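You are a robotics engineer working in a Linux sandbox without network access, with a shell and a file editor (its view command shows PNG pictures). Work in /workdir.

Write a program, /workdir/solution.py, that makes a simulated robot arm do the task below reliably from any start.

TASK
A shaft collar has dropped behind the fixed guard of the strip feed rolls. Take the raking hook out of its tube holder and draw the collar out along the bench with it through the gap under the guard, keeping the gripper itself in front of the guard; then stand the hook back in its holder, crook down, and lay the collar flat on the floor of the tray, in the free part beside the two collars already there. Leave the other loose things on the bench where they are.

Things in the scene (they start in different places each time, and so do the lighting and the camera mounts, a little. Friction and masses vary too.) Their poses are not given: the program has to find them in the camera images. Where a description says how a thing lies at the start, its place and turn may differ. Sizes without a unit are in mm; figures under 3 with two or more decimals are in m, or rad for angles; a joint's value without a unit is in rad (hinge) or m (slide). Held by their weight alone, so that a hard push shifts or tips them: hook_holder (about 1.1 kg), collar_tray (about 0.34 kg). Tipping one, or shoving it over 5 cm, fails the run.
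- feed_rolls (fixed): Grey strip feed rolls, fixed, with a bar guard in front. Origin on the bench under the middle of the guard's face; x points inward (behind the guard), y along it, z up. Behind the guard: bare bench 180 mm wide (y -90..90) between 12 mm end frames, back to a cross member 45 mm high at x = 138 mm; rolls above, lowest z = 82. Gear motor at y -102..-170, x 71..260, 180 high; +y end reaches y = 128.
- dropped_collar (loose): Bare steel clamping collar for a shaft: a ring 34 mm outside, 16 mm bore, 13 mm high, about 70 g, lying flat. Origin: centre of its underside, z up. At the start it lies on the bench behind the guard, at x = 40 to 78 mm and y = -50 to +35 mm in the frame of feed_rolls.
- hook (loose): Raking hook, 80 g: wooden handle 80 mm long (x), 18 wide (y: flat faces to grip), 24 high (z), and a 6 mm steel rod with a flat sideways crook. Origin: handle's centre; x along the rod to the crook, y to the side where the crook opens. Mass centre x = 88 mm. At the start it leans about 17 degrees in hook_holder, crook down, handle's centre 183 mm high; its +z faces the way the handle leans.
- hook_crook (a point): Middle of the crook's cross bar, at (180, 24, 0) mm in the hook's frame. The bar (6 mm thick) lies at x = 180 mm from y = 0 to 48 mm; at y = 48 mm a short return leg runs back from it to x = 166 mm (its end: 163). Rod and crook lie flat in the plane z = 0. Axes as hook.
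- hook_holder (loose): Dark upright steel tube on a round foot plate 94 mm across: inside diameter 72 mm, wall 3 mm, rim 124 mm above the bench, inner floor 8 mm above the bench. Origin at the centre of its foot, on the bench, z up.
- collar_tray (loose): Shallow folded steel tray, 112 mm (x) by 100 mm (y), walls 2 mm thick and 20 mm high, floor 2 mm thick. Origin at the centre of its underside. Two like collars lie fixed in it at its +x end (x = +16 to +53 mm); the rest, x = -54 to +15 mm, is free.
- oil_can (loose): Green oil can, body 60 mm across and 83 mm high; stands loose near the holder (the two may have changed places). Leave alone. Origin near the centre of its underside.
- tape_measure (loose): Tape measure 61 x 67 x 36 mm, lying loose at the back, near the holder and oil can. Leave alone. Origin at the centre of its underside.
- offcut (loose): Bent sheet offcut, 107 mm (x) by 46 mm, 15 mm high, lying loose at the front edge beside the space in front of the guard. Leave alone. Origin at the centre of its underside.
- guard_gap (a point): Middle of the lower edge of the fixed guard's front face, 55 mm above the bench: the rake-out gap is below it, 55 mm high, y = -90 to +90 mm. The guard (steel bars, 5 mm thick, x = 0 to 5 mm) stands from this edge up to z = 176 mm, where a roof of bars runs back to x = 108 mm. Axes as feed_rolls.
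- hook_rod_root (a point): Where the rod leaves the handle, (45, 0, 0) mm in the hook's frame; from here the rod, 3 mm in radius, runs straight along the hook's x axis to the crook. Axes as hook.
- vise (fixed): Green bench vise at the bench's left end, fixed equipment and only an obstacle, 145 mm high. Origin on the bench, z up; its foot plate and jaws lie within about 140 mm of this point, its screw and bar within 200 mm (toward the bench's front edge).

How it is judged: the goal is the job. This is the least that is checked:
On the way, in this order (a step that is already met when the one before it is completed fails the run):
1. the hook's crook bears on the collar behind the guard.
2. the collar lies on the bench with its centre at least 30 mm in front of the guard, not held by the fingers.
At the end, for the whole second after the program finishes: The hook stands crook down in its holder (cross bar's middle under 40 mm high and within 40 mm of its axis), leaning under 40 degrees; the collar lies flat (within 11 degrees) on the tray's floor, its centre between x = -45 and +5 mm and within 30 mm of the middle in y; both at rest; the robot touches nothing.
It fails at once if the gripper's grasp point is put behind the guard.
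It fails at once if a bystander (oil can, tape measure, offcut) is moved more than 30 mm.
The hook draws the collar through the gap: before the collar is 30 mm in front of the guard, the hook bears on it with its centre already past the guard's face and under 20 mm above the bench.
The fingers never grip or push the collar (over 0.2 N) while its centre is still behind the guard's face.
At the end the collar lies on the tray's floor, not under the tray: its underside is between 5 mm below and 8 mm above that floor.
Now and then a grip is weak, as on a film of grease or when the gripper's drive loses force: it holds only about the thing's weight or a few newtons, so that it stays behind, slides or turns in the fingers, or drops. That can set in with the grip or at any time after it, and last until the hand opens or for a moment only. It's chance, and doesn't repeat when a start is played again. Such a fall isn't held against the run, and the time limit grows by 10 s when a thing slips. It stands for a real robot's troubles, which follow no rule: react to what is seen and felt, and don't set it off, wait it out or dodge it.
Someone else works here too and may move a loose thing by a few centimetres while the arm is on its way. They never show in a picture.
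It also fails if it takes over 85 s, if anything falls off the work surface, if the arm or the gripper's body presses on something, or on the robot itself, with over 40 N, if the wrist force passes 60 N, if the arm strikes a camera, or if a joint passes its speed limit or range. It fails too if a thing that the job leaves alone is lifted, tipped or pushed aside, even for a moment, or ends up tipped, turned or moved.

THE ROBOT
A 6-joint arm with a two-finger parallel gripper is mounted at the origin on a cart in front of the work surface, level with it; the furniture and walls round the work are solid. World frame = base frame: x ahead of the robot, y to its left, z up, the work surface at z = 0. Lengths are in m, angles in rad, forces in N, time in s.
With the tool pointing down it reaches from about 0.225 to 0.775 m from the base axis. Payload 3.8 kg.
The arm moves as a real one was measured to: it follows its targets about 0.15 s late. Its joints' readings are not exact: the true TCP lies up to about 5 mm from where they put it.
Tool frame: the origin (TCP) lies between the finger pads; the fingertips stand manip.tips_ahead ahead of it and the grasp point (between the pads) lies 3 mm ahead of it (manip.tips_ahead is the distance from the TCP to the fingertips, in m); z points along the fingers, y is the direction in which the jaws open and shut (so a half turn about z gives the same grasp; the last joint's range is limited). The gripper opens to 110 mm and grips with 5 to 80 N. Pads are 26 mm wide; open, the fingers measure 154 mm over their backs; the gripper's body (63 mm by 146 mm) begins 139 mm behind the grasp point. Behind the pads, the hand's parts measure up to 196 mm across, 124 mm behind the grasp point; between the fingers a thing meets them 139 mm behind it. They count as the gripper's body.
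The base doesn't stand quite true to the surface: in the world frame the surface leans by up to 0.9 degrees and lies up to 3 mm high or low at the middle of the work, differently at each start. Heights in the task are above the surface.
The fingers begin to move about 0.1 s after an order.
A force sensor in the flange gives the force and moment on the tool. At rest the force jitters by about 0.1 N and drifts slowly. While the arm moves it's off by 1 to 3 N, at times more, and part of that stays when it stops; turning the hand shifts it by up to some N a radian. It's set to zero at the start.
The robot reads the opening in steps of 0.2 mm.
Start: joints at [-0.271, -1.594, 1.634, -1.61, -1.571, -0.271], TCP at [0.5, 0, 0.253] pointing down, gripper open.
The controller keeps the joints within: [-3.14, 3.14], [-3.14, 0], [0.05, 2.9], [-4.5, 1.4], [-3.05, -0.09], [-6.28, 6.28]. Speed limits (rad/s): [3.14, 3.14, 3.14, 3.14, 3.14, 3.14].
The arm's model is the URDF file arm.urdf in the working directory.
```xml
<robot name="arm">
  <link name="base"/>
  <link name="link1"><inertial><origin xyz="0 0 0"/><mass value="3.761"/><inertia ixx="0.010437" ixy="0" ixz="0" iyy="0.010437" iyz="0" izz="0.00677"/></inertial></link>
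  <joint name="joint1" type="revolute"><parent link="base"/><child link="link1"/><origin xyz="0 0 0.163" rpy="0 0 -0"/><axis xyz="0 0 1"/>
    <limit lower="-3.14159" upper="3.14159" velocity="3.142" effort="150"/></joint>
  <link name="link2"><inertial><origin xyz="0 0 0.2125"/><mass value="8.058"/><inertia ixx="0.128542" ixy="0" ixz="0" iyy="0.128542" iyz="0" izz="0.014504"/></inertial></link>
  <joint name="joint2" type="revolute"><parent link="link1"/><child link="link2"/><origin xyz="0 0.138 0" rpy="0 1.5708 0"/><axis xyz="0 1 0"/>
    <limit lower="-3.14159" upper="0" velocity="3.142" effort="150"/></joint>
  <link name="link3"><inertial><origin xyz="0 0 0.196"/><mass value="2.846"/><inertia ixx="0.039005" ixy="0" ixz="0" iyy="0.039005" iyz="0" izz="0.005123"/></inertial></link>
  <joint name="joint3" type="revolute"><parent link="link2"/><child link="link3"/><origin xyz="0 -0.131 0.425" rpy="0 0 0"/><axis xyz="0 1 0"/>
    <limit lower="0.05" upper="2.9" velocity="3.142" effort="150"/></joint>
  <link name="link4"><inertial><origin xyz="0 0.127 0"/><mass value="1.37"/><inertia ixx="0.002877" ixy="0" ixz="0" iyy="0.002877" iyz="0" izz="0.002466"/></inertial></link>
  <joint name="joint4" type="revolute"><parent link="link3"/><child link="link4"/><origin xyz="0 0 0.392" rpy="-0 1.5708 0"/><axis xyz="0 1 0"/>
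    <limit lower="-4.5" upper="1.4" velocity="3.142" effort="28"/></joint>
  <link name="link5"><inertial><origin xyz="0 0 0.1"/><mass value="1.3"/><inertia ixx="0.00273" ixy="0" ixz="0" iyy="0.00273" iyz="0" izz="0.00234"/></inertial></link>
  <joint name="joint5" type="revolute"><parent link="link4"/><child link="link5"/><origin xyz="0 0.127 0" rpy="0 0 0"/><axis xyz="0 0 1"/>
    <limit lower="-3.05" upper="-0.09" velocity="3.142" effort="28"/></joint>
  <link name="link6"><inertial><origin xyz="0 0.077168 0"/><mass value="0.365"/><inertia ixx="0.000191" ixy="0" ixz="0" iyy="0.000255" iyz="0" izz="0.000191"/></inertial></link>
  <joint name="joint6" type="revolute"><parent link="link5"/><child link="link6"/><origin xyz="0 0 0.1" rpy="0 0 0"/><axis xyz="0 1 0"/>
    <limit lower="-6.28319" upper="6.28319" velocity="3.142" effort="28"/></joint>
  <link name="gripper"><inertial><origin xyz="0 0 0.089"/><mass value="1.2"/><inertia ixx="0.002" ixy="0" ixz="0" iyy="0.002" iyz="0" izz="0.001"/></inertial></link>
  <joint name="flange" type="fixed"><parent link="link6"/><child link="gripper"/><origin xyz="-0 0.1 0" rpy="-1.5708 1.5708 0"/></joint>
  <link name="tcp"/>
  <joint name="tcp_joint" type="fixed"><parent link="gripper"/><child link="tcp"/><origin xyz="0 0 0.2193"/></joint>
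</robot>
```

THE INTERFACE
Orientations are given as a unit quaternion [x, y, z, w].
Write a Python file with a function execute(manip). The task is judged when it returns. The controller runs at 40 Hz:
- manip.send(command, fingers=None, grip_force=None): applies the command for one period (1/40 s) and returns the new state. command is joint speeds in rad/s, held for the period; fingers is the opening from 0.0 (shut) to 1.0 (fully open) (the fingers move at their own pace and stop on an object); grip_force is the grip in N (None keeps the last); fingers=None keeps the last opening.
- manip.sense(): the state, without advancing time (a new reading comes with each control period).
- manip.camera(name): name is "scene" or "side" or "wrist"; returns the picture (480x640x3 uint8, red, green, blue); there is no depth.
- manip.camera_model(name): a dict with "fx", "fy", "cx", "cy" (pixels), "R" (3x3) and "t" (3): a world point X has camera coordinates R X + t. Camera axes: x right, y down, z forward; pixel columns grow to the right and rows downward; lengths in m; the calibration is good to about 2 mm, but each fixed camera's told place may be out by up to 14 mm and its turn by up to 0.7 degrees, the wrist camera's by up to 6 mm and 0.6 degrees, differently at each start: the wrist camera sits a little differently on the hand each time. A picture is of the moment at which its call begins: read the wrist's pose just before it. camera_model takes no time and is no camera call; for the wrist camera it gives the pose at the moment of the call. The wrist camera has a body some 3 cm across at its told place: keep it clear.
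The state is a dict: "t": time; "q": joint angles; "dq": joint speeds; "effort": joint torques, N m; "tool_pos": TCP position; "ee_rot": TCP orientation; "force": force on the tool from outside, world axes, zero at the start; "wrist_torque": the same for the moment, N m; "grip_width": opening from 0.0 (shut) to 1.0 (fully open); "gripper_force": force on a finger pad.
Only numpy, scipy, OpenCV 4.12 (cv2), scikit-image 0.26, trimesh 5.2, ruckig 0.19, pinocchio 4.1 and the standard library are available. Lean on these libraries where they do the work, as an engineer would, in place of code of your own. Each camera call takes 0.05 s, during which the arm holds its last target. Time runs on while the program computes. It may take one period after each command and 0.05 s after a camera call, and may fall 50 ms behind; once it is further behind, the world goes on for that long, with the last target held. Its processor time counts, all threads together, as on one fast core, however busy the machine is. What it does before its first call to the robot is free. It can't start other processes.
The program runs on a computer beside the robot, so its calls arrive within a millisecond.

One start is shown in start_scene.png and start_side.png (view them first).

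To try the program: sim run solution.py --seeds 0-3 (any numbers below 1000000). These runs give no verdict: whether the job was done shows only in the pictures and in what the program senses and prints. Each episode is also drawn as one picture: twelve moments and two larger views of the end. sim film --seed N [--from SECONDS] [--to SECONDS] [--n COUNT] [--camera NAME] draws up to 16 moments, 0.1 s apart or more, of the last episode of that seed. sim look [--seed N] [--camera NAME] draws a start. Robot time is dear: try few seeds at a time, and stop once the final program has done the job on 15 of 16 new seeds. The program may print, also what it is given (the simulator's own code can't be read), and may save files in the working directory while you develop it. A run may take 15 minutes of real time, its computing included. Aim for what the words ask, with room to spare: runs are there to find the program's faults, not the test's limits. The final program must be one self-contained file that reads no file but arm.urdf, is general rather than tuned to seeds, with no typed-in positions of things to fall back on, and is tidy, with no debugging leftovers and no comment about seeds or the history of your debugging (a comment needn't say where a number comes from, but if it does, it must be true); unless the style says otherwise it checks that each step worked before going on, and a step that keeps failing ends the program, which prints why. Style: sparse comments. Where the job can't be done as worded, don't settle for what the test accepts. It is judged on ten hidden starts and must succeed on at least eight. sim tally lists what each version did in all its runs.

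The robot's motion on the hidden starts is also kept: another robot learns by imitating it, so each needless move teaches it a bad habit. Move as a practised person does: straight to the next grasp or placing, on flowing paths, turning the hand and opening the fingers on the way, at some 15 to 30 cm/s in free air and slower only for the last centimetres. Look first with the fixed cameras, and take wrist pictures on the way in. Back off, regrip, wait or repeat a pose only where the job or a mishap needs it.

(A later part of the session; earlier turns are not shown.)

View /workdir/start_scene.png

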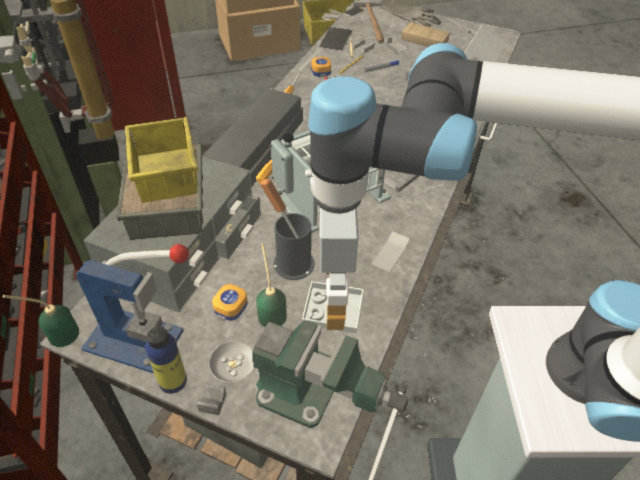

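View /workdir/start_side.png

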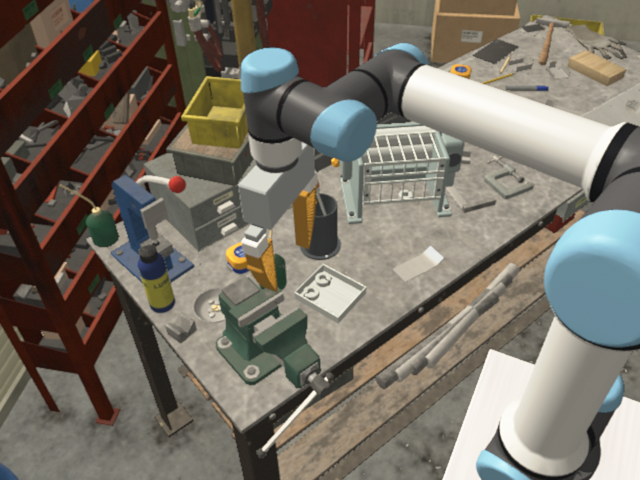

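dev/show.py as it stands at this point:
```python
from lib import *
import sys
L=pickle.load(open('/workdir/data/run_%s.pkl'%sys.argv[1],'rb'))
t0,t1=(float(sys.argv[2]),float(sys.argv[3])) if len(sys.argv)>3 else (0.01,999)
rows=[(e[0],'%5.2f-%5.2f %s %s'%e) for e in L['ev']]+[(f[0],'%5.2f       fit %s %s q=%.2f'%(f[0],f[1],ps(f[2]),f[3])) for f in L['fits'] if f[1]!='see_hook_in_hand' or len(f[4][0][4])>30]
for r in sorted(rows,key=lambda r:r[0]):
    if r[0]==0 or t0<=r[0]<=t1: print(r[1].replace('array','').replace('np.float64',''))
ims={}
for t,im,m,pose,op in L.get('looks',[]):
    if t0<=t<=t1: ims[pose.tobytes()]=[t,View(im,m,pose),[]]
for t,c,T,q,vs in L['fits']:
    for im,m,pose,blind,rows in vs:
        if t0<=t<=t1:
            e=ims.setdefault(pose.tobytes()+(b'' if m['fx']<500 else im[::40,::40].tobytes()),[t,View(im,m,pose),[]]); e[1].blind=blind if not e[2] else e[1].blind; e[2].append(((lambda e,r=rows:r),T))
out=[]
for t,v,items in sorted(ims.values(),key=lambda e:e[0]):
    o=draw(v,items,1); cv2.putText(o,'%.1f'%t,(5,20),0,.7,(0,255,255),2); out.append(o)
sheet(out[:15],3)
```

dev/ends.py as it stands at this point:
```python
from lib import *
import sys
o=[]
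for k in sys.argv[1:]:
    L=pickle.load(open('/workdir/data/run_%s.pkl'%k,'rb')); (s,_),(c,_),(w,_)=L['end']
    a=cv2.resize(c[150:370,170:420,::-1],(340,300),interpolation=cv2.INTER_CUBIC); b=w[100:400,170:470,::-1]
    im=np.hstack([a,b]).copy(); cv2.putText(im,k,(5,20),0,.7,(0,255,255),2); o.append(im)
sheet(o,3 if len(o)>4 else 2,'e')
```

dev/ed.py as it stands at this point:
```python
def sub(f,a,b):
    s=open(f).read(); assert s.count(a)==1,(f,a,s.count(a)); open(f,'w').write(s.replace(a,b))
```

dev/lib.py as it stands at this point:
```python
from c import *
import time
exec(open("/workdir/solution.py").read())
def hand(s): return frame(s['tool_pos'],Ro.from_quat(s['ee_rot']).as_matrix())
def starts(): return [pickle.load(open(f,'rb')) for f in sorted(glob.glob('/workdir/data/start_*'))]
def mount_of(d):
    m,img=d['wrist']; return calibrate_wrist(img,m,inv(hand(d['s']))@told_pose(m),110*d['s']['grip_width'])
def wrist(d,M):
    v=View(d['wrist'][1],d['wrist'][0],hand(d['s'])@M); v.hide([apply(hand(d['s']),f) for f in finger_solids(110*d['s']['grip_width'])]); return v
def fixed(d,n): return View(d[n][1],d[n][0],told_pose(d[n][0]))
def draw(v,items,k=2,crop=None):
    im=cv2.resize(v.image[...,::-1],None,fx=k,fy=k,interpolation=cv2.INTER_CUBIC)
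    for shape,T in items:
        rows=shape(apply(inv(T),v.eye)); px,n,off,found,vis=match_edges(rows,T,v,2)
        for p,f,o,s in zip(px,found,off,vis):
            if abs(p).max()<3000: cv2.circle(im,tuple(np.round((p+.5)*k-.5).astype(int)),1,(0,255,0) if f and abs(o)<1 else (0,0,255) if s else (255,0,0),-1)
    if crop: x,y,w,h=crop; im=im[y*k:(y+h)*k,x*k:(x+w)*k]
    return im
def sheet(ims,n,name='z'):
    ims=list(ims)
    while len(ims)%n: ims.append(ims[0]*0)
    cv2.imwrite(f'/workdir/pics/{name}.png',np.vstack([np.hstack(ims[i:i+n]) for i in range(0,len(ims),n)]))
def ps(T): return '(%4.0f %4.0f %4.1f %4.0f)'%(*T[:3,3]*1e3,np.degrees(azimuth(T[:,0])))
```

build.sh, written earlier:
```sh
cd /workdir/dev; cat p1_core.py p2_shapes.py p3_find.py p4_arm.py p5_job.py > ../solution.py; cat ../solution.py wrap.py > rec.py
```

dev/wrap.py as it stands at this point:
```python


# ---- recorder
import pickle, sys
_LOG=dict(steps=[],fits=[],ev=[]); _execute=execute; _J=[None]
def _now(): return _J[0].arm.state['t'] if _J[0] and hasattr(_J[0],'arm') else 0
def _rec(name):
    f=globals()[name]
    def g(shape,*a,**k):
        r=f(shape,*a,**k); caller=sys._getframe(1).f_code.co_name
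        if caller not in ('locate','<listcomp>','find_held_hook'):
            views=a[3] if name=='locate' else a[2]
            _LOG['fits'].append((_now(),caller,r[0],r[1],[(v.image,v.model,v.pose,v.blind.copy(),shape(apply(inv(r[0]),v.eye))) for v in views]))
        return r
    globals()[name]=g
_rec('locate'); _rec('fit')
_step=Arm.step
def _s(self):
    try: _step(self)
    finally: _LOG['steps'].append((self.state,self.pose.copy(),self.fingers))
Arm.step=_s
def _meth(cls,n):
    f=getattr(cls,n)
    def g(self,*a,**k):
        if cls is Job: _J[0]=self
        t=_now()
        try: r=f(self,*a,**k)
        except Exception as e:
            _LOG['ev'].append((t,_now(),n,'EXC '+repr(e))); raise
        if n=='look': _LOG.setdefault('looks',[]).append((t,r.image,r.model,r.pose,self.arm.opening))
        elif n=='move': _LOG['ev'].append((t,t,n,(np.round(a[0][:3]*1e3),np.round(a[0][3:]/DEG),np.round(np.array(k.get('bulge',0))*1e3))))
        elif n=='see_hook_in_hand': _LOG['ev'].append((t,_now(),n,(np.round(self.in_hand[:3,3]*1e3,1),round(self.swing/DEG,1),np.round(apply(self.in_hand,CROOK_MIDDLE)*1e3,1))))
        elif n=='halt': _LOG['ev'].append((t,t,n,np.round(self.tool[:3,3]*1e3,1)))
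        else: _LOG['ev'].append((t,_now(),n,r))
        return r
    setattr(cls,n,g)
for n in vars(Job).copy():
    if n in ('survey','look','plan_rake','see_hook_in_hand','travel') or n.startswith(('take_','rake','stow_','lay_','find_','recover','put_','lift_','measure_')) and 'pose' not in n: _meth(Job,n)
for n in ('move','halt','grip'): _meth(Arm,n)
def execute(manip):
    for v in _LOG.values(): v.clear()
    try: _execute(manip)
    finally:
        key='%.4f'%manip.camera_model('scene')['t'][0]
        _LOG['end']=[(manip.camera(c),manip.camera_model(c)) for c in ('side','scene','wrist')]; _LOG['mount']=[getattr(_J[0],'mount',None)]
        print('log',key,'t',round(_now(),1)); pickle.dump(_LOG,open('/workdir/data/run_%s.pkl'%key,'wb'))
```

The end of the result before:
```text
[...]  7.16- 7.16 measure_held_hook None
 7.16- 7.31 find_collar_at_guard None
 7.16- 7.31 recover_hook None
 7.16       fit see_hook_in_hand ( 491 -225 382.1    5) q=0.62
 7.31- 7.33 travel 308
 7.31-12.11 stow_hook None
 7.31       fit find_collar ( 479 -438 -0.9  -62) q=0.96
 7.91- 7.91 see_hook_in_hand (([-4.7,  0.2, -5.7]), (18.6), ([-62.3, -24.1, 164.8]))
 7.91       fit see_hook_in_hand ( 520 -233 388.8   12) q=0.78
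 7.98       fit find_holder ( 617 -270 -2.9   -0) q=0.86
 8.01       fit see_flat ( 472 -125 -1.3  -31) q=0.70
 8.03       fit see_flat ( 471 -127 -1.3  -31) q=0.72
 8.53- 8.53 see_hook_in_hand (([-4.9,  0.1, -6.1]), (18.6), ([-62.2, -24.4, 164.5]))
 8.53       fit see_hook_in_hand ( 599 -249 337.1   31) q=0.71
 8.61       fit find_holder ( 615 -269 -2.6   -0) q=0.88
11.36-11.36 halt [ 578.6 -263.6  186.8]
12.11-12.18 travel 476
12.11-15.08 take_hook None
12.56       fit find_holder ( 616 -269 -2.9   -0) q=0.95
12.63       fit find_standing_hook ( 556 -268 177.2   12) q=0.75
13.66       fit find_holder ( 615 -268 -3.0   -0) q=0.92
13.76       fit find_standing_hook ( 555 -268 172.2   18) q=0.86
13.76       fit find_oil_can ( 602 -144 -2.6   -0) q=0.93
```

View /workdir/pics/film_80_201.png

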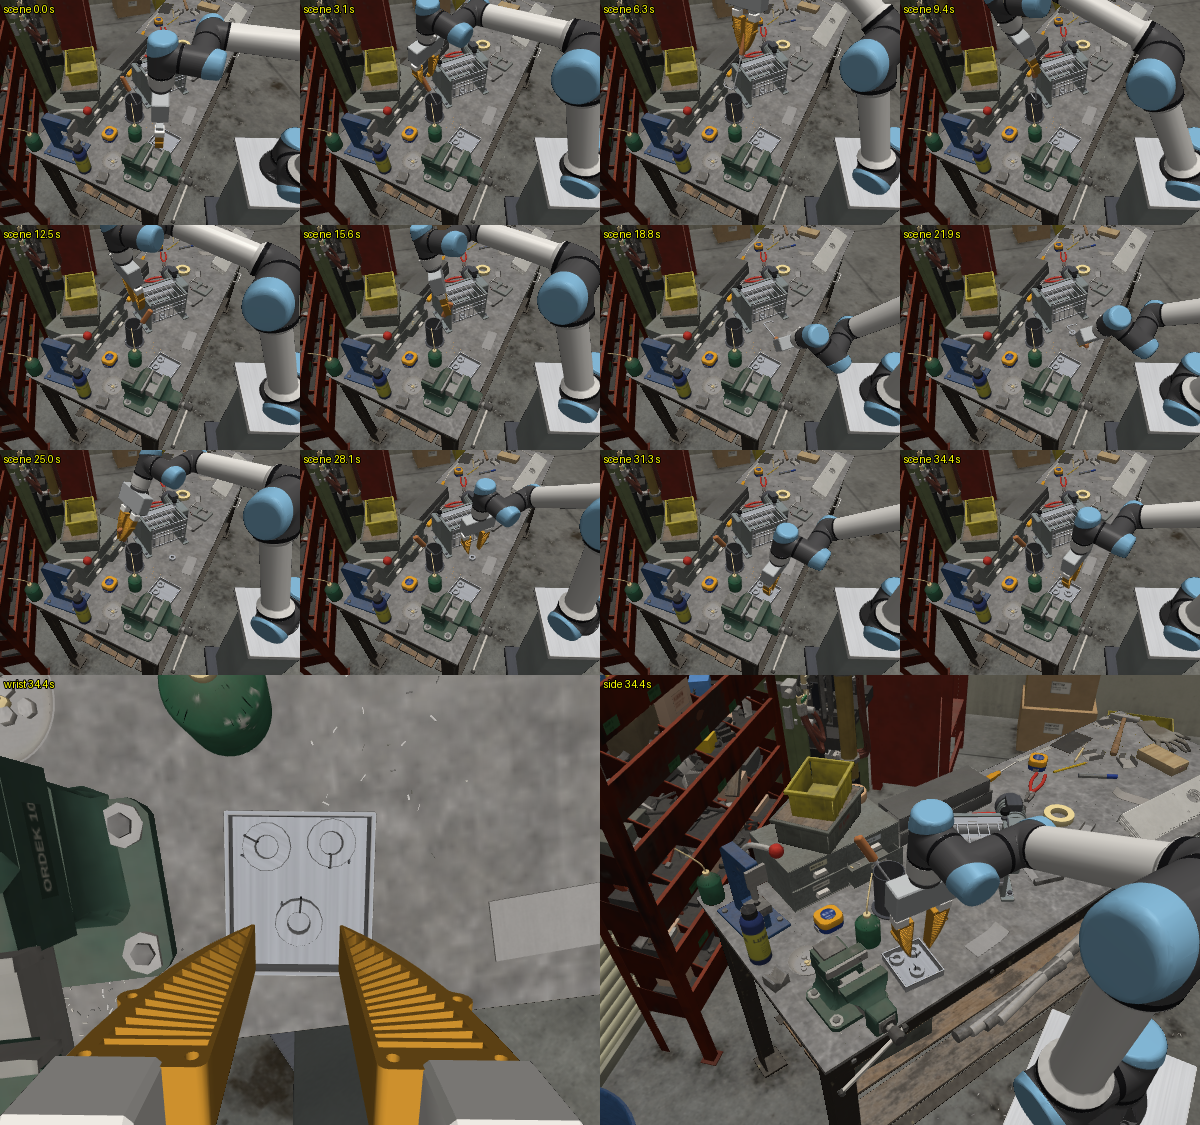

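```bash
cd /workdir && echo '[["rake",2.7,"drop",0.35],["lay_collar",0.6,"drop",0.3],["stow_hook",0.4,"drop",0.35]]' > dev/scen.json && sh dev/build.sh && sim run dev/rec.py --seeds 203 && sim run dev/inj.py --seeds 204-206
```

```text
seed 203: ran (24.88 s, 0.11 s of it while the program computed)
  peaks (forces smoothed over 0.04 s; joint_speed as a share of its limit): {'wrist_N': 9.99, 'joint_speed': 0.64}; upsets: ['collar_tray was moved 23 mm at 6.9 s']
  printed:
    19.5 s, trying to lay the collar in the tray: cannot make out the tray
    log 0.5317 t 23.4
seed 203 drawn, picture: /workdir/pics/film_81_203.png
1 run
seed 204: stopped at 85.00 s: out of time (85.0 s, 0.54 s of it while the program computed)
  peaks (forces smoothed over 0.04 s; joint_speed as a share of its limit): {'wrist_N': 7.81, 'joint_speed': 0.72}
  printed:
    scenario ['rake', 2.7, 'drop', 0.35]
    7.2 s, trying to rake the collar out: the load slipped out of the fingers
seed 205: ran (30.57 s, 0.49 s of it while the program computed)
  peaks (forces smoothed over 0.04 s; joint_speed as a share of its limit): {'wrist_N': 8.73, 'joint_speed': 0.55}; upsets: ['collar_tray was moved 21 mm at 7.3 s']
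  printed:
    scenario ['lay_collar', 0.6, 'drop', 0.3]
    20.7 s, trying to lay the collar in the tray: the load slipped out of the fingers
    log 0.5340 t 28.9
seed 206: ran (32.82 s, 0.35 s of it while the program computed)
  peaks (forces smoothed over 0.04 s; joint_speed as a share of its limit): {'wrist_N': 8.14, 'joint_speed': 0.65}; upsets: ['collar_tray was moved 22 mm at 7.8 s']
  printed:
    scenario ['stow_hook', 0.4, 'drop', 0.35]
    12.7 s, trying to stand the hook in its holder: the load slipped out of the fingers
    log 0.5014 t 31.3
seed 204 drawn, picture: /workdir/pics/film_84_204.png
seed 205 drawn, picture: /workdir/pics/film_84_205.png
seed 206 drawn, picture: /workdir/pics/film_84_206.png
3 run
```

View /workdir/pics/film_84_204.png

```bash
cd /workdir/dev && ls -lt ../data | head -6; python show.py 0.5317 16 24; cp ../pics/z.png ../pics/z2.png; python ends.py 0.5317 0.5340 0.5014 0.5440 0.5322
```

View /workdir/pics/z2.png

View /workdir/pics/e.png

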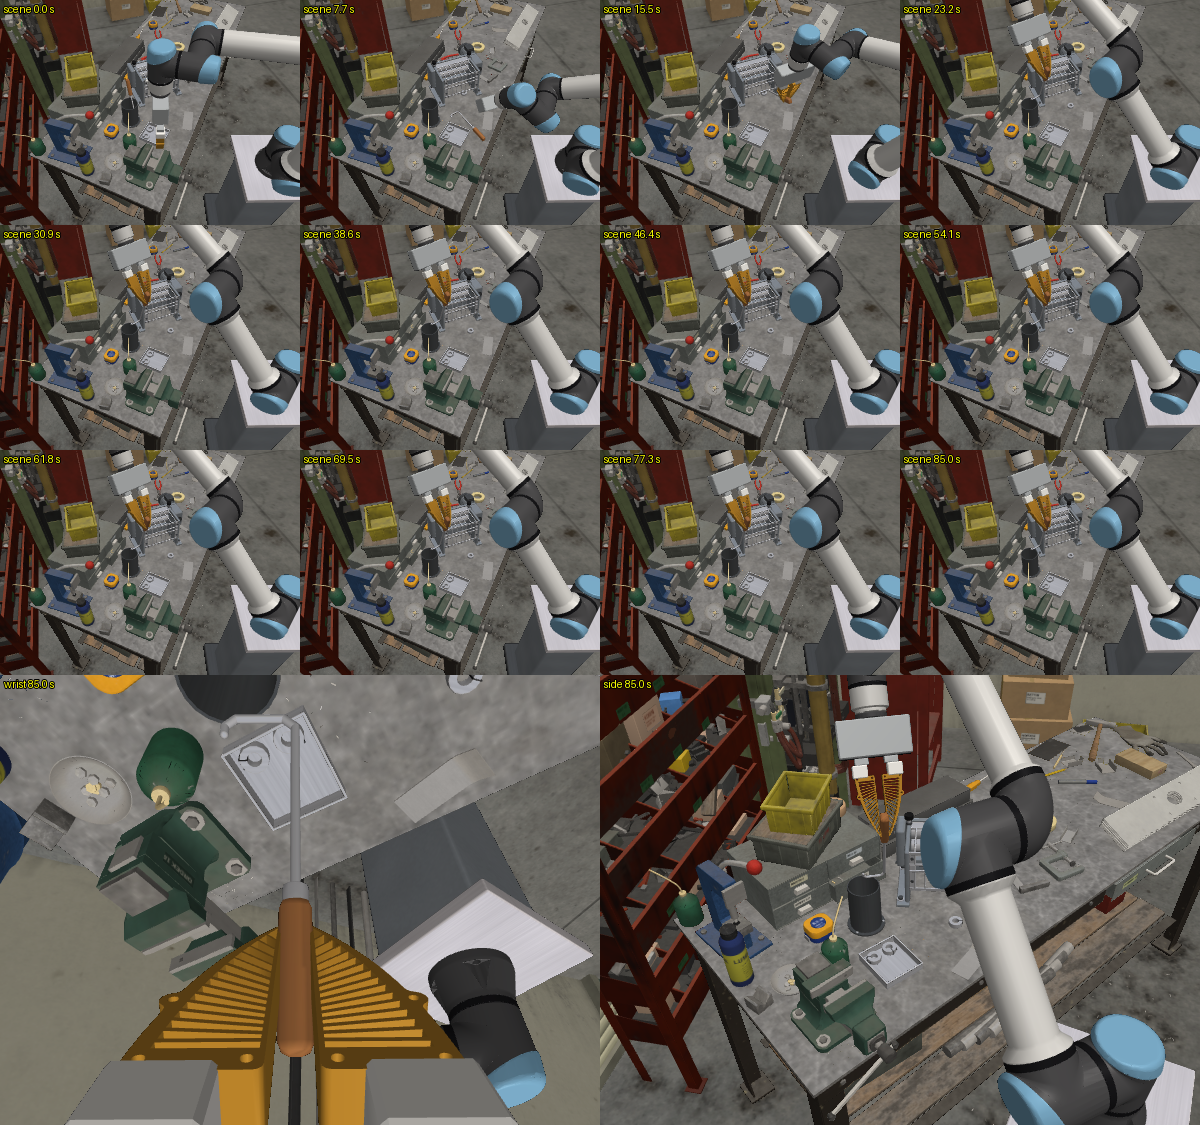

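```text
total 875424
-rw-r--r-- 1 agent agent 39758452 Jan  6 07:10 run_0.5014.pkl
-rw-r--r-- 1 agent agent 35669686 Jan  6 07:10 run_0.5340.pkl
-rw-r--r-- 1 agent agent 34009179 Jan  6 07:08 run_0.5317.pkl
-rw-r--r-- 1 agent agent     2667 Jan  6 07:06 rollsP.pk
-rw-r--r-- 1 agent agent 34423528 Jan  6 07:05 rolls.pk
 0.00- 0.00 move (([ 590., -271.,  266.]), ([105., -18.,  -5.]), (0.0))
 0.00- 0.91 survey None
 0.00       fit calibrate_wrist (   1   -0  4.0    0) q=1.00
 0.00       fit find_holder ( 591 -248 -0.2    0) q=0.97
 0.00       fit find_standing_hook ( 590 -300 181.2  115) q=1.00
16.63-16.63 move (([ 447., -323.,   33.]), ([-67.,   7.,   0.]), (0.0))
16.63-16.63 move (([ 447., -323.,   29.]), ([-67.,   7.,   0.]), (0.0))
16.63       fit see_collar ( 448 -326  3.2    0) q=0.91
17.83-18.08 grip 30.055384615384614
18.08-18.08 move (([ 447., -323.,   74.]), ([-67.,   7.,   0.]), (0.0))
18.08-18.08 move (([ 444., -139.,   85.]), ([-34.,   7.,   0.]), ([0., 0., 0.]))
18.08-18.08 travel 750
18.08-19.46 lay_collar EXC Mishap('cannot make out the tray')
19.36       fit see_flat ( 465 -151  0.9  -36) q=0.10
19.46       fit see_flat ( 448 -132  1.2  -34) q=0.41
19.91-19.91 move (([ 444., -137.,  120.]), ([-33.,   7.,   0.]), (0.0))
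19.91-19.91 recover_collar None
19.91-19.91 move (([ 444., -139.,   85.]), ([-34.,   7.,   0.]), ([0., 0., 0.]))
19.91-19.91 travel 796
19.91-23.43 lay_collar None
19.91-23.43 put_collar_away None
20.56       fit see_flat ( 464 -150  1.0  -35) q=0.15
20.66-20.66 move (([ 429., -120.,   34.]), ([-34.,   7.,   0.]), (0.0))
20.66-20.66 move (([ 429., -120.,   25.]), ([-34.,   7.,   0.]), (0.0))
20.66       fit see_flat ( 448 -132  1.5  -34) q=0.78
22.26-22.26 halt [ 429.4 -119.9   29. ]
22.43-22.43 move (([ 429., -120.,  109.]), ([-34.,   7.,  -0.]), (0.0))
23.36       fit see_collar ( 431 -122  3.5    0) q=0.68
23.43       fit find_collar ( 431 -122  3.5    0) q=0.70
```

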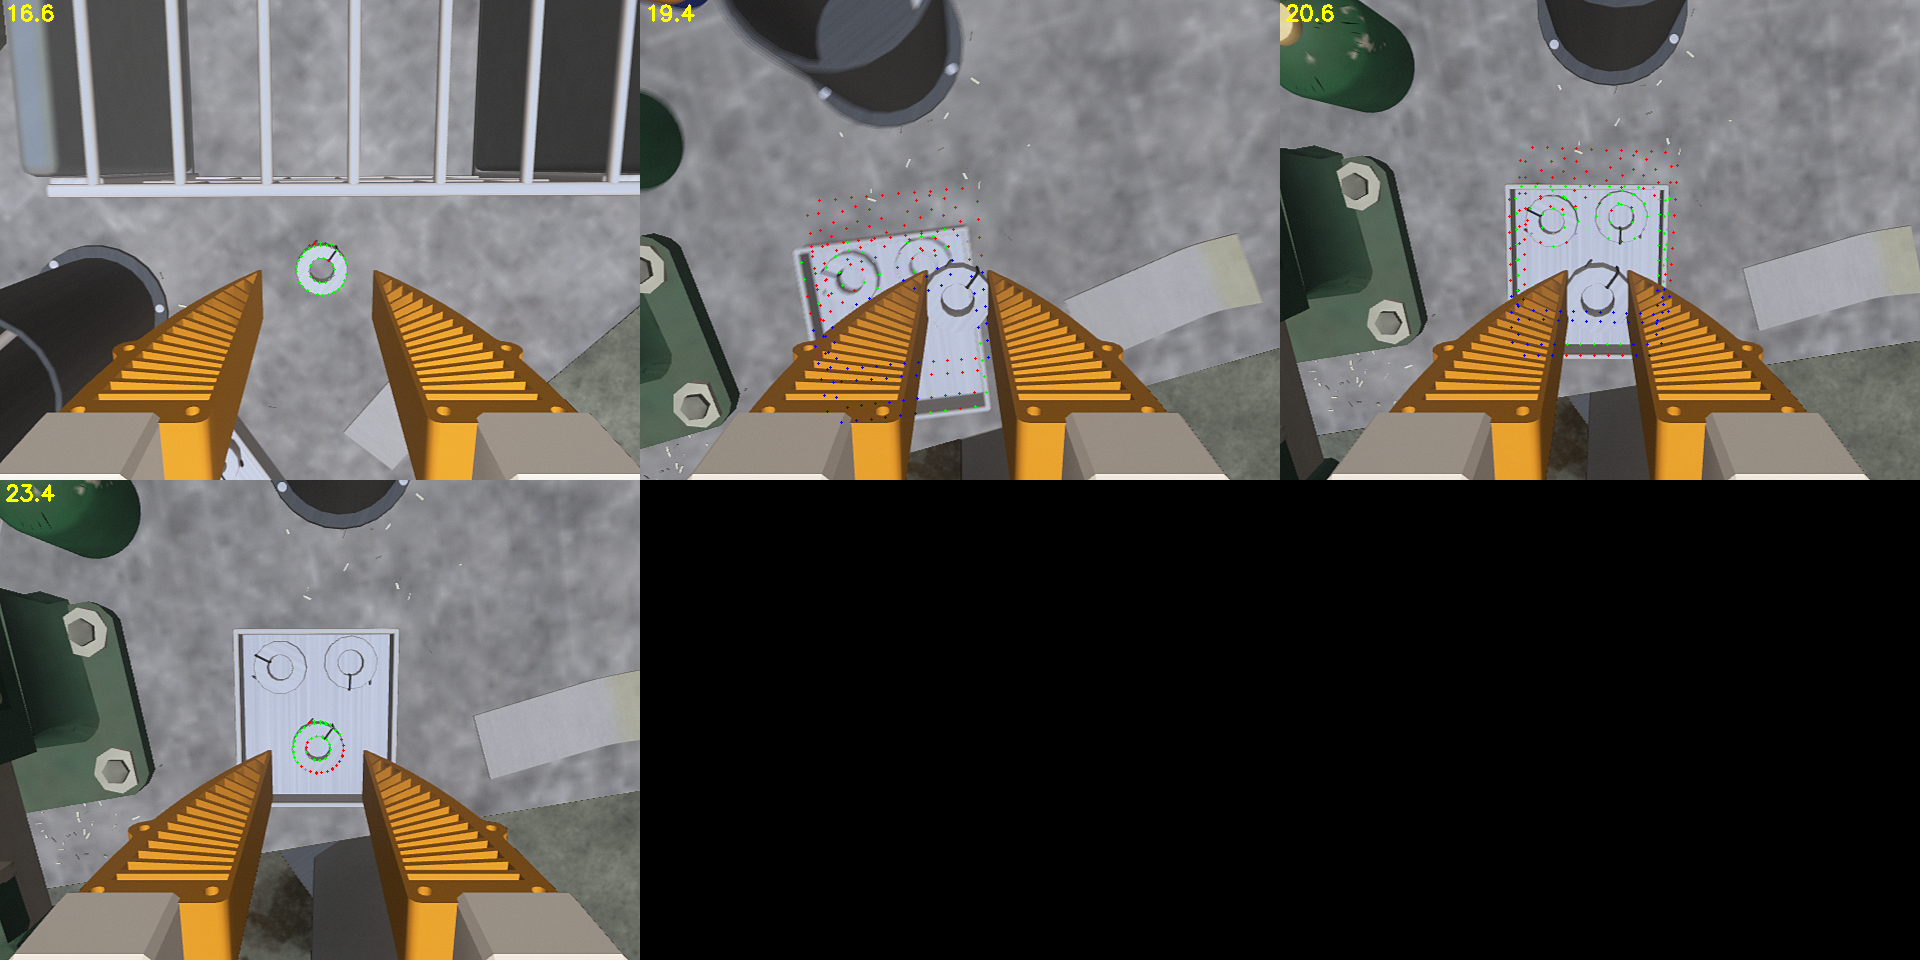

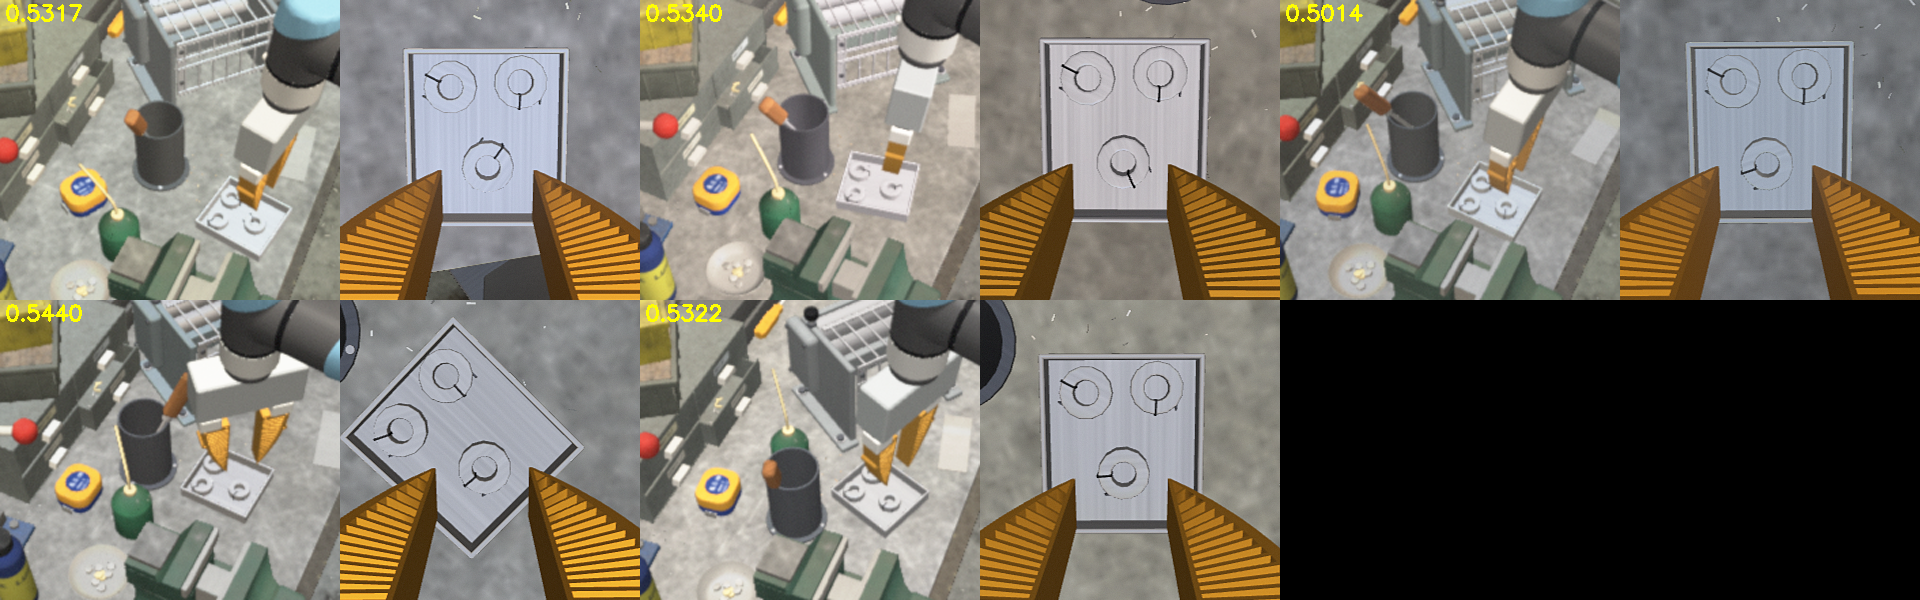

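```bash
cd /workdir && python - <<'E'
import sys; sys.path.insert(0,'dev')
from ed import sub
sub('dev/wrap.py','''def _s(self):
''','''def _s(self):
    if self.state['t']>_TMAX:
        import traceback; print(''.join(traceback.format_stack()[-9:]), len(self.queue), self.queue[:2], self.q, self.pose); raise Failure('watchdog')
''')
sub('dev/wrap.py','import pickle, sys\n','import pickle, sys\n_TMAX=27\n')
E
echo '[["rake",2.7,"drop",0.35]]' > dev/scen.json && sh dev/build.sh && sim run dev/inj.py --seeds 204; sed -i 's/_TMAX=27/_TMAX=75/' dev/wrap.py
```

```text
seed 204: ran (28.46 s, 0.11 s of it while the program computed)
  peaks (forces smoothed over 0.04 s; joint_speed as a share of its limit): {'wrist_N': 7.88, 'joint_speed': 0.72}
  printed:
    scenario ['rake', 2.7, 'drop', 0.35]
    6.8 s, trying to rake the collar out: the load slipped out of the fingers
      File "/workdir/dev/inj.py", line 1596, in execute
        Job(manip).run()
      File "/workdir/dev/inj.py", line 947, in run
        self.attempt("stand the hook in its holder", self.put_hook_back, self.recover_hook)
      File "/workdir/dev/inj.py", line 956, in attempt
        return step()
      File "/workdir/dev/inj.py", line 1630, in g
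        try: r=f(self,*a,**k)
      File "/workdir/dev/inj.py", line 975, in put_hook_back
        self.stow_hook()
      File "/workdir/dev/inj.py", line 1630, in g
        try: r=f(self,*a,**k)
      File "/workdir/dev/inj.py", line 1406, in stow_hook
        arm.run(left=0.05)
      File "/workdir/dev/inj.py", line 873, in run
        self.step()
      File "/workdir/dev/inj.py", line 1621, in _s
        import traceback; print(''.join(traceback.format_stack()[-9:]), len(self.queue), self.queue[:2], self.q, self.pose); raise Failure('watchdog')
     18 [[ 2.77203922e-14 -8.30489372e-15 -2.19239941e-15  2.61944907e-14
      -9.41463444e-14 -1.46086506e-15]
     [ 4.98691110e-03 -1.57070097e-03 -5.92287566e-04  4.67837375e-03
      -1.68657986e-02 -2.43682826e-04]] [-0.6940456  -0.7489624   0.18213441 -0.47866756 -1.43836117  0.21746757] [ 0.55523403 -0.23282944  0.34350822 -0.9460896  -0.5402479  -0.0038903 ]
    Stopped: watchdog
    log 0.5286 t 27.0
seed 204 drawn, picture: /workdir/pics/film_85_204.png
1 run
```

```bash
cd /workdir/dev && python show.py 0.5286 6 30; python - <<'E'
from lib import *
L=pickle.load(open('/workdir/data/run_0.5286.pkl','rb'))
for s,p,f in L['steps'][::4]:
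    if 20<s['t']<23.5: print('%.2f'%s['t'],np.round(p[:3]*1e3),np.round(p[3:]/DEG),np.round(s['q'],2))
E
```

```text
 0.00- 0.00 move (([ 619., -273.,  265.]), ([100., -19.,  -6.]), (0.0))
 0.00- 1.01 survey None
 0.00       fit calibrate_wrist (  -1   -1  0.6   -0) q=0.98
 0.00       fit find_holder ( 618 -254 -0.5   -0) q=0.89
 0.00       fit find_standing_hook ( 616 -303 180.5  113) q=1.00
 7.21- 9.66 find_loose_hook None
 7.21- 9.73 recover_hook None
 7.51- 7.51 move (([ 378., -157.,  236.]), ([-69.,  40.,  -0.]), (0.0))
 7.51- 7.51 move (([ 378., -157.,  270.]), ([-69.,  40.,  -0.]), (0.0))
 9.53       fit refine_lying_hook ( 400 -160  5.1  -59) q=0.67
 9.66- 9.73 find_collar_at_guard None
 9.66       fit refine_lying_hook ( 400 -161  4.9  -59) q=0.68
 9.73-12.78 take_hook None
 9.73       fit find_collar ( 416 -347 -0.7  -68) q=0.13
 9.76- 9.76 move (([ 374., -117.,   95.]), ([-59.,  37.,   0.]), ([0., 0., 0.]))
 9.76- 9.76 travel 410
10.61-10.61 move (([ 384., -131.,   71.]), ([-59.,  37.,   0.]), (0.0))
10.61       fit refine_lying_hook ( 401 -159  9.2  -59) q=1.00
11.08-11.08 move (([ 401., -159.,   27.]), ([-59.,  36.,   0.]), (0.0))
11.08       fit refine_lying_hook ( 401 -159 12.9  -59) q=1.00
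11.11       fit find_oil_can ( 608 -100  1.9   -0) q=0.28
12.48-12.78 grip 15.690678733031676
12.78-12.78 move (([ 401., -159.,   43.]), ([-59.,  36.,   0.]), (0.0))
12.78-12.78 move (([ 412., -176.,  124.]), ([-59.,  14.,  -0.]), (0.0))
12.78-12.78 move (([ 435., -214.,  193.]), ([-59.,  -8.,  -0.]), (0.0))
12.78-12.78 lift_crook_clear None
12.78-12.83 plan_rake ((-0.06, (-0.019999999999999997), 0), (0.0))
12.78-18.93 rake None
12.83-12.86 travel 575
12.86-12.86 move (([ 342., -221.,  217.]), ([-68.,  27.,  -0.]), ([0., 0., 0.]))
14.36-14.36 see_hook_in_hand (([ 9.5, -0.1,  9.9]), (51.4), ([-131.2,   24.5,  122.1]))
14.36       fit see_hook_in_hand ( 427 -204 180.7  -58) q=0.80
14.78-14.78 see_hook_in_hand (([ 9.4, -0.2,  9.4]), (51.4), ([-131.3,   23.9,  121.7]))
14.78-14.78 move (([ 348., -234.,   82.]), ([-68.,  26.,  -0.]), (0.0))
14.78       fit see_hook_in_hand ( 388 -210 193.4  -63) q=0.94
15.18-15.18 see_hook_in_hand (([ 9.3, -0.2,  9.2]), (51.5), ([-131.5,   23.8,  121.4]))
15.18       fit see_hook_in_hand ( 346 -219 192.8  -67) q=0.94
15.28       fit see_rolls ( 474 -390  3.4  -67) q=0.86
15.28       fit see_flat ( 352 -249  2.2 -100) q=0.64
15.31-15.33 plan_rake ((-0.06, (-0.03), 0), (0.0))
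15.31       fit see_flat ( 345 -248  2.2  -99) q=0.86
15.31       fit see_collar ( 459 -440  3.7    0) q=1.00
15.93-15.93 see_hook_in_hand (([ 9.3, -0.1,  9.2]), (51.5), ([-131.5,   23.9,  121.4]))
15.93-15.93 move (([ 377., -322.,   81.]), ([-67.,  26.,  -0.]), (0.0))
15.93       fit see_hook_in_hand ( 340 -233 87.9  -67) q=0.98
16.63-16.63 move (([ 379., -327.,   78.]), ([-67.,  20.,  -0.]), (0.0))
16.63-16.63 move (([ 345., -225.,   83.]), ([-67.,  18.,  -0.]), (0.0))
16.63       fit see_collar ( 458 -439  3.6    0) q=1.00
18.43-18.43 move (([ 347., -229.,  128.]), ([-67.,  18.,  -0.]), (0.0))
18.93-18.93 see_hook_in_hand (([ 9.3, -0.2,  9.2]), (51.4), ([-131.4,   24. ,  121.5]))
18.93-27.01 stow_hook EXC Failure('watchdog')
18.93-27.01 put_hook_back EXC Failure('watchdog')
18.93       fit see_hook_in_hand ( 343 -221 90.3  -67) q=0.90
18.93       fit see_collar ( 427 -345  3.0    0) q=0.96
19.01-19.11 travel 795
19.11-19.11 move (([ 592., -251.,  334.]), ([-52., -38.,  -0.]), ([-12.,  28.,  80.]))
20.08-20.08 see_hook_in_hand (([ 9.3, -0.1,  9.3]), (51.3), ([-131.2,   23.5,  121.9]))
20.08       fit see_hook_in_hand ( 440 -204 290.1  -61) q=0.86
20.16       fit find_holder ( 630 -254  2.2   -0) q=0.85
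20.18       fit see_flat ( 513 -159  2.8  -27) q=0.84
20.08 [ 469. -214.  320.] [-59. -13.  -0.] [-0.75 -1.52  1.42 -1.35 -1.53  0.31]
20.23 [ 488. -217.  331.] [-58. -17.  -0.] [-0.74 -1.4   1.22 -1.19 -1.51  0.29]
20.33 [ 508. -221.  339.] [-57. -22.  -0.] [-0.73 -1.31  1.08 -1.07 -1.49  0.28]
20.43 [ 529. -226.  343.] [-56. -26.  -0.] [-0.72 -1.19  0.89 -0.94 -1.47  0.26]
20.53 [ 539. -228.  344.] [-55. -28.  -0.] [-0.71 -1.05  0.68 -0.79 -1.46  0.25]
20.63 [ 550. -231.  344.] [-55. -30.  -0.] [-0.7  -0.93  0.49 -0.67 -1.45  0.24]
20.73 [ 551. -232.  344.] [-54. -30.  -0.] [-0.7  -0.83  0.31 -0.56 -1.44  0.23]
20.83 [ 553. -232.  344.] [-54. -30.  -0.] [-0.7  -0.79  0.24 -0.52 -1.44  0.22]
20.93 [ 554. -232.  344.] [-54. -31.  -0.] [-0.7  -0.77  0.22 -0.51 -1.44  0.22]
21.03 [ 554. -232.  344.] [-54. -31.  -0.] [-0.69 -0.77  0.22 -0.5  -1.44  0.22]
21.13 [ 554. -233.  344.] [-54. -31.  -0.] [-0.69 -0.77  0.22 -0.5  -1.44  0.22]
21.23 [ 555. -233.  344.] [-54. -31.  -0.] [-0.69 -0.77  0.22 -0.5  -1.44  0.22]
21.33 [ 555. -233.  344.] [-54. -31.  -0.] [-0.69 -0.77  0.22 -0.5  -1.44  0.22]
21.43 [ 555. -233.  344.] [-54. -31.  -0.] [-0.69 -0.77  0.22 -0.5  -1.44  0.22]
21.53 [ 555. -233.  344.] [-54. -31.  -0.] [-0.69 -0.77  0.22 -0.5  -1.44  0.22]
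21.63 [ 555. -233.  344.] [-54. -31.  -0.] [-0.69 -0.77  0.22 -0.5  -1.44  0.22]
21.73 [ 555. -233.  344.] [-54. -31.  -0.] [-0.69 -0.77  0.22 -0.5  -1.44  0.22]
21.83 [ 555. -233.  344.] [-54. -31.  -0.] [-0.69 -0.77  0.22 -0.5  -1.44  0.22]
21.93 [ 555. -233.  344.] [-54. -31.  -0.] [-0.69 -0.77  0.22 -0.5  -1.44  0.22]
22.03 [ 555. -233.  344.] [-54. -31.  -0.] [-0.69 -0.77  0.22 -0.5  -1.44  0.22]
22.13 [ 555. -233.  344.] [-54. -31.  -0.] [-0.69 -0.77  0.22 -0.5  -1.44  0.22]
22.23 [ 555. -233.  344.] [-54. -31.  -0.] [-0.69 -0.77  0.22 -0.5  -1.44  0.22]
22.33 [ 555. -233.  344.] [-54. -31.  -0.] [-0.69 -0.77  0.22 -0.5  -1.44  0.22]
22.43 [ 555. -233.  344.] [-54. -31.  -0.] [-0.69 -0.77  0.22 -0.5  -1.44  0.22]
22.53 [ 555. -233.  344.] [-54. -31.  -0.] [-0.69 -0.77  0.22 -0.5  -1.44  0.22]
22.63 [ 555. -233.  344.] [-54. -31.  -0.] [-0.69 -0.77  0.22 -0.5  -1.44  0.22]
22.73 [ 555. -233.  344.] [-54. -31.  -0.] [-0.69 -0.77  0.22 -0.5  -1.44  0.22]
22.83 [ 555. -233.  344.] [-54. -31.  -0.] [-0.69 -0.77  0.22 -0.5  -1.44  0.22]
22.93 [ 555. -233.  344.] [-54. -31.  -0.] [-0.69 -0.77  0.22 -0.5  -1.44  0.22]
23.03 [ 555. -233.  344.] [-54. -31.  -0.] [-0.69 -0.77  0.22 -0.5  -1.44  0.22]
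23.13 [ 555. -233.  344.] [-54. -31.  -0.] [-0.69 -0.77  0.22 -0.5  -1.44  0.22]
23.23 [ 555. -233.  344.] [-54. -31.  -0.] [-0.69 -0.77  0.22 -0.5  -1.44  0.22]
23.33 [ 555. -233.  344.] [-54. -31.  -0.] [-0.69 -0.77  0.22 -0.5  -1.44  0.22]
23.43 [ 555. -233.  344.] [-54. -31.  -0.] [-0.69 -0.77  0.22 -0.5  -1.44  0.22]
```

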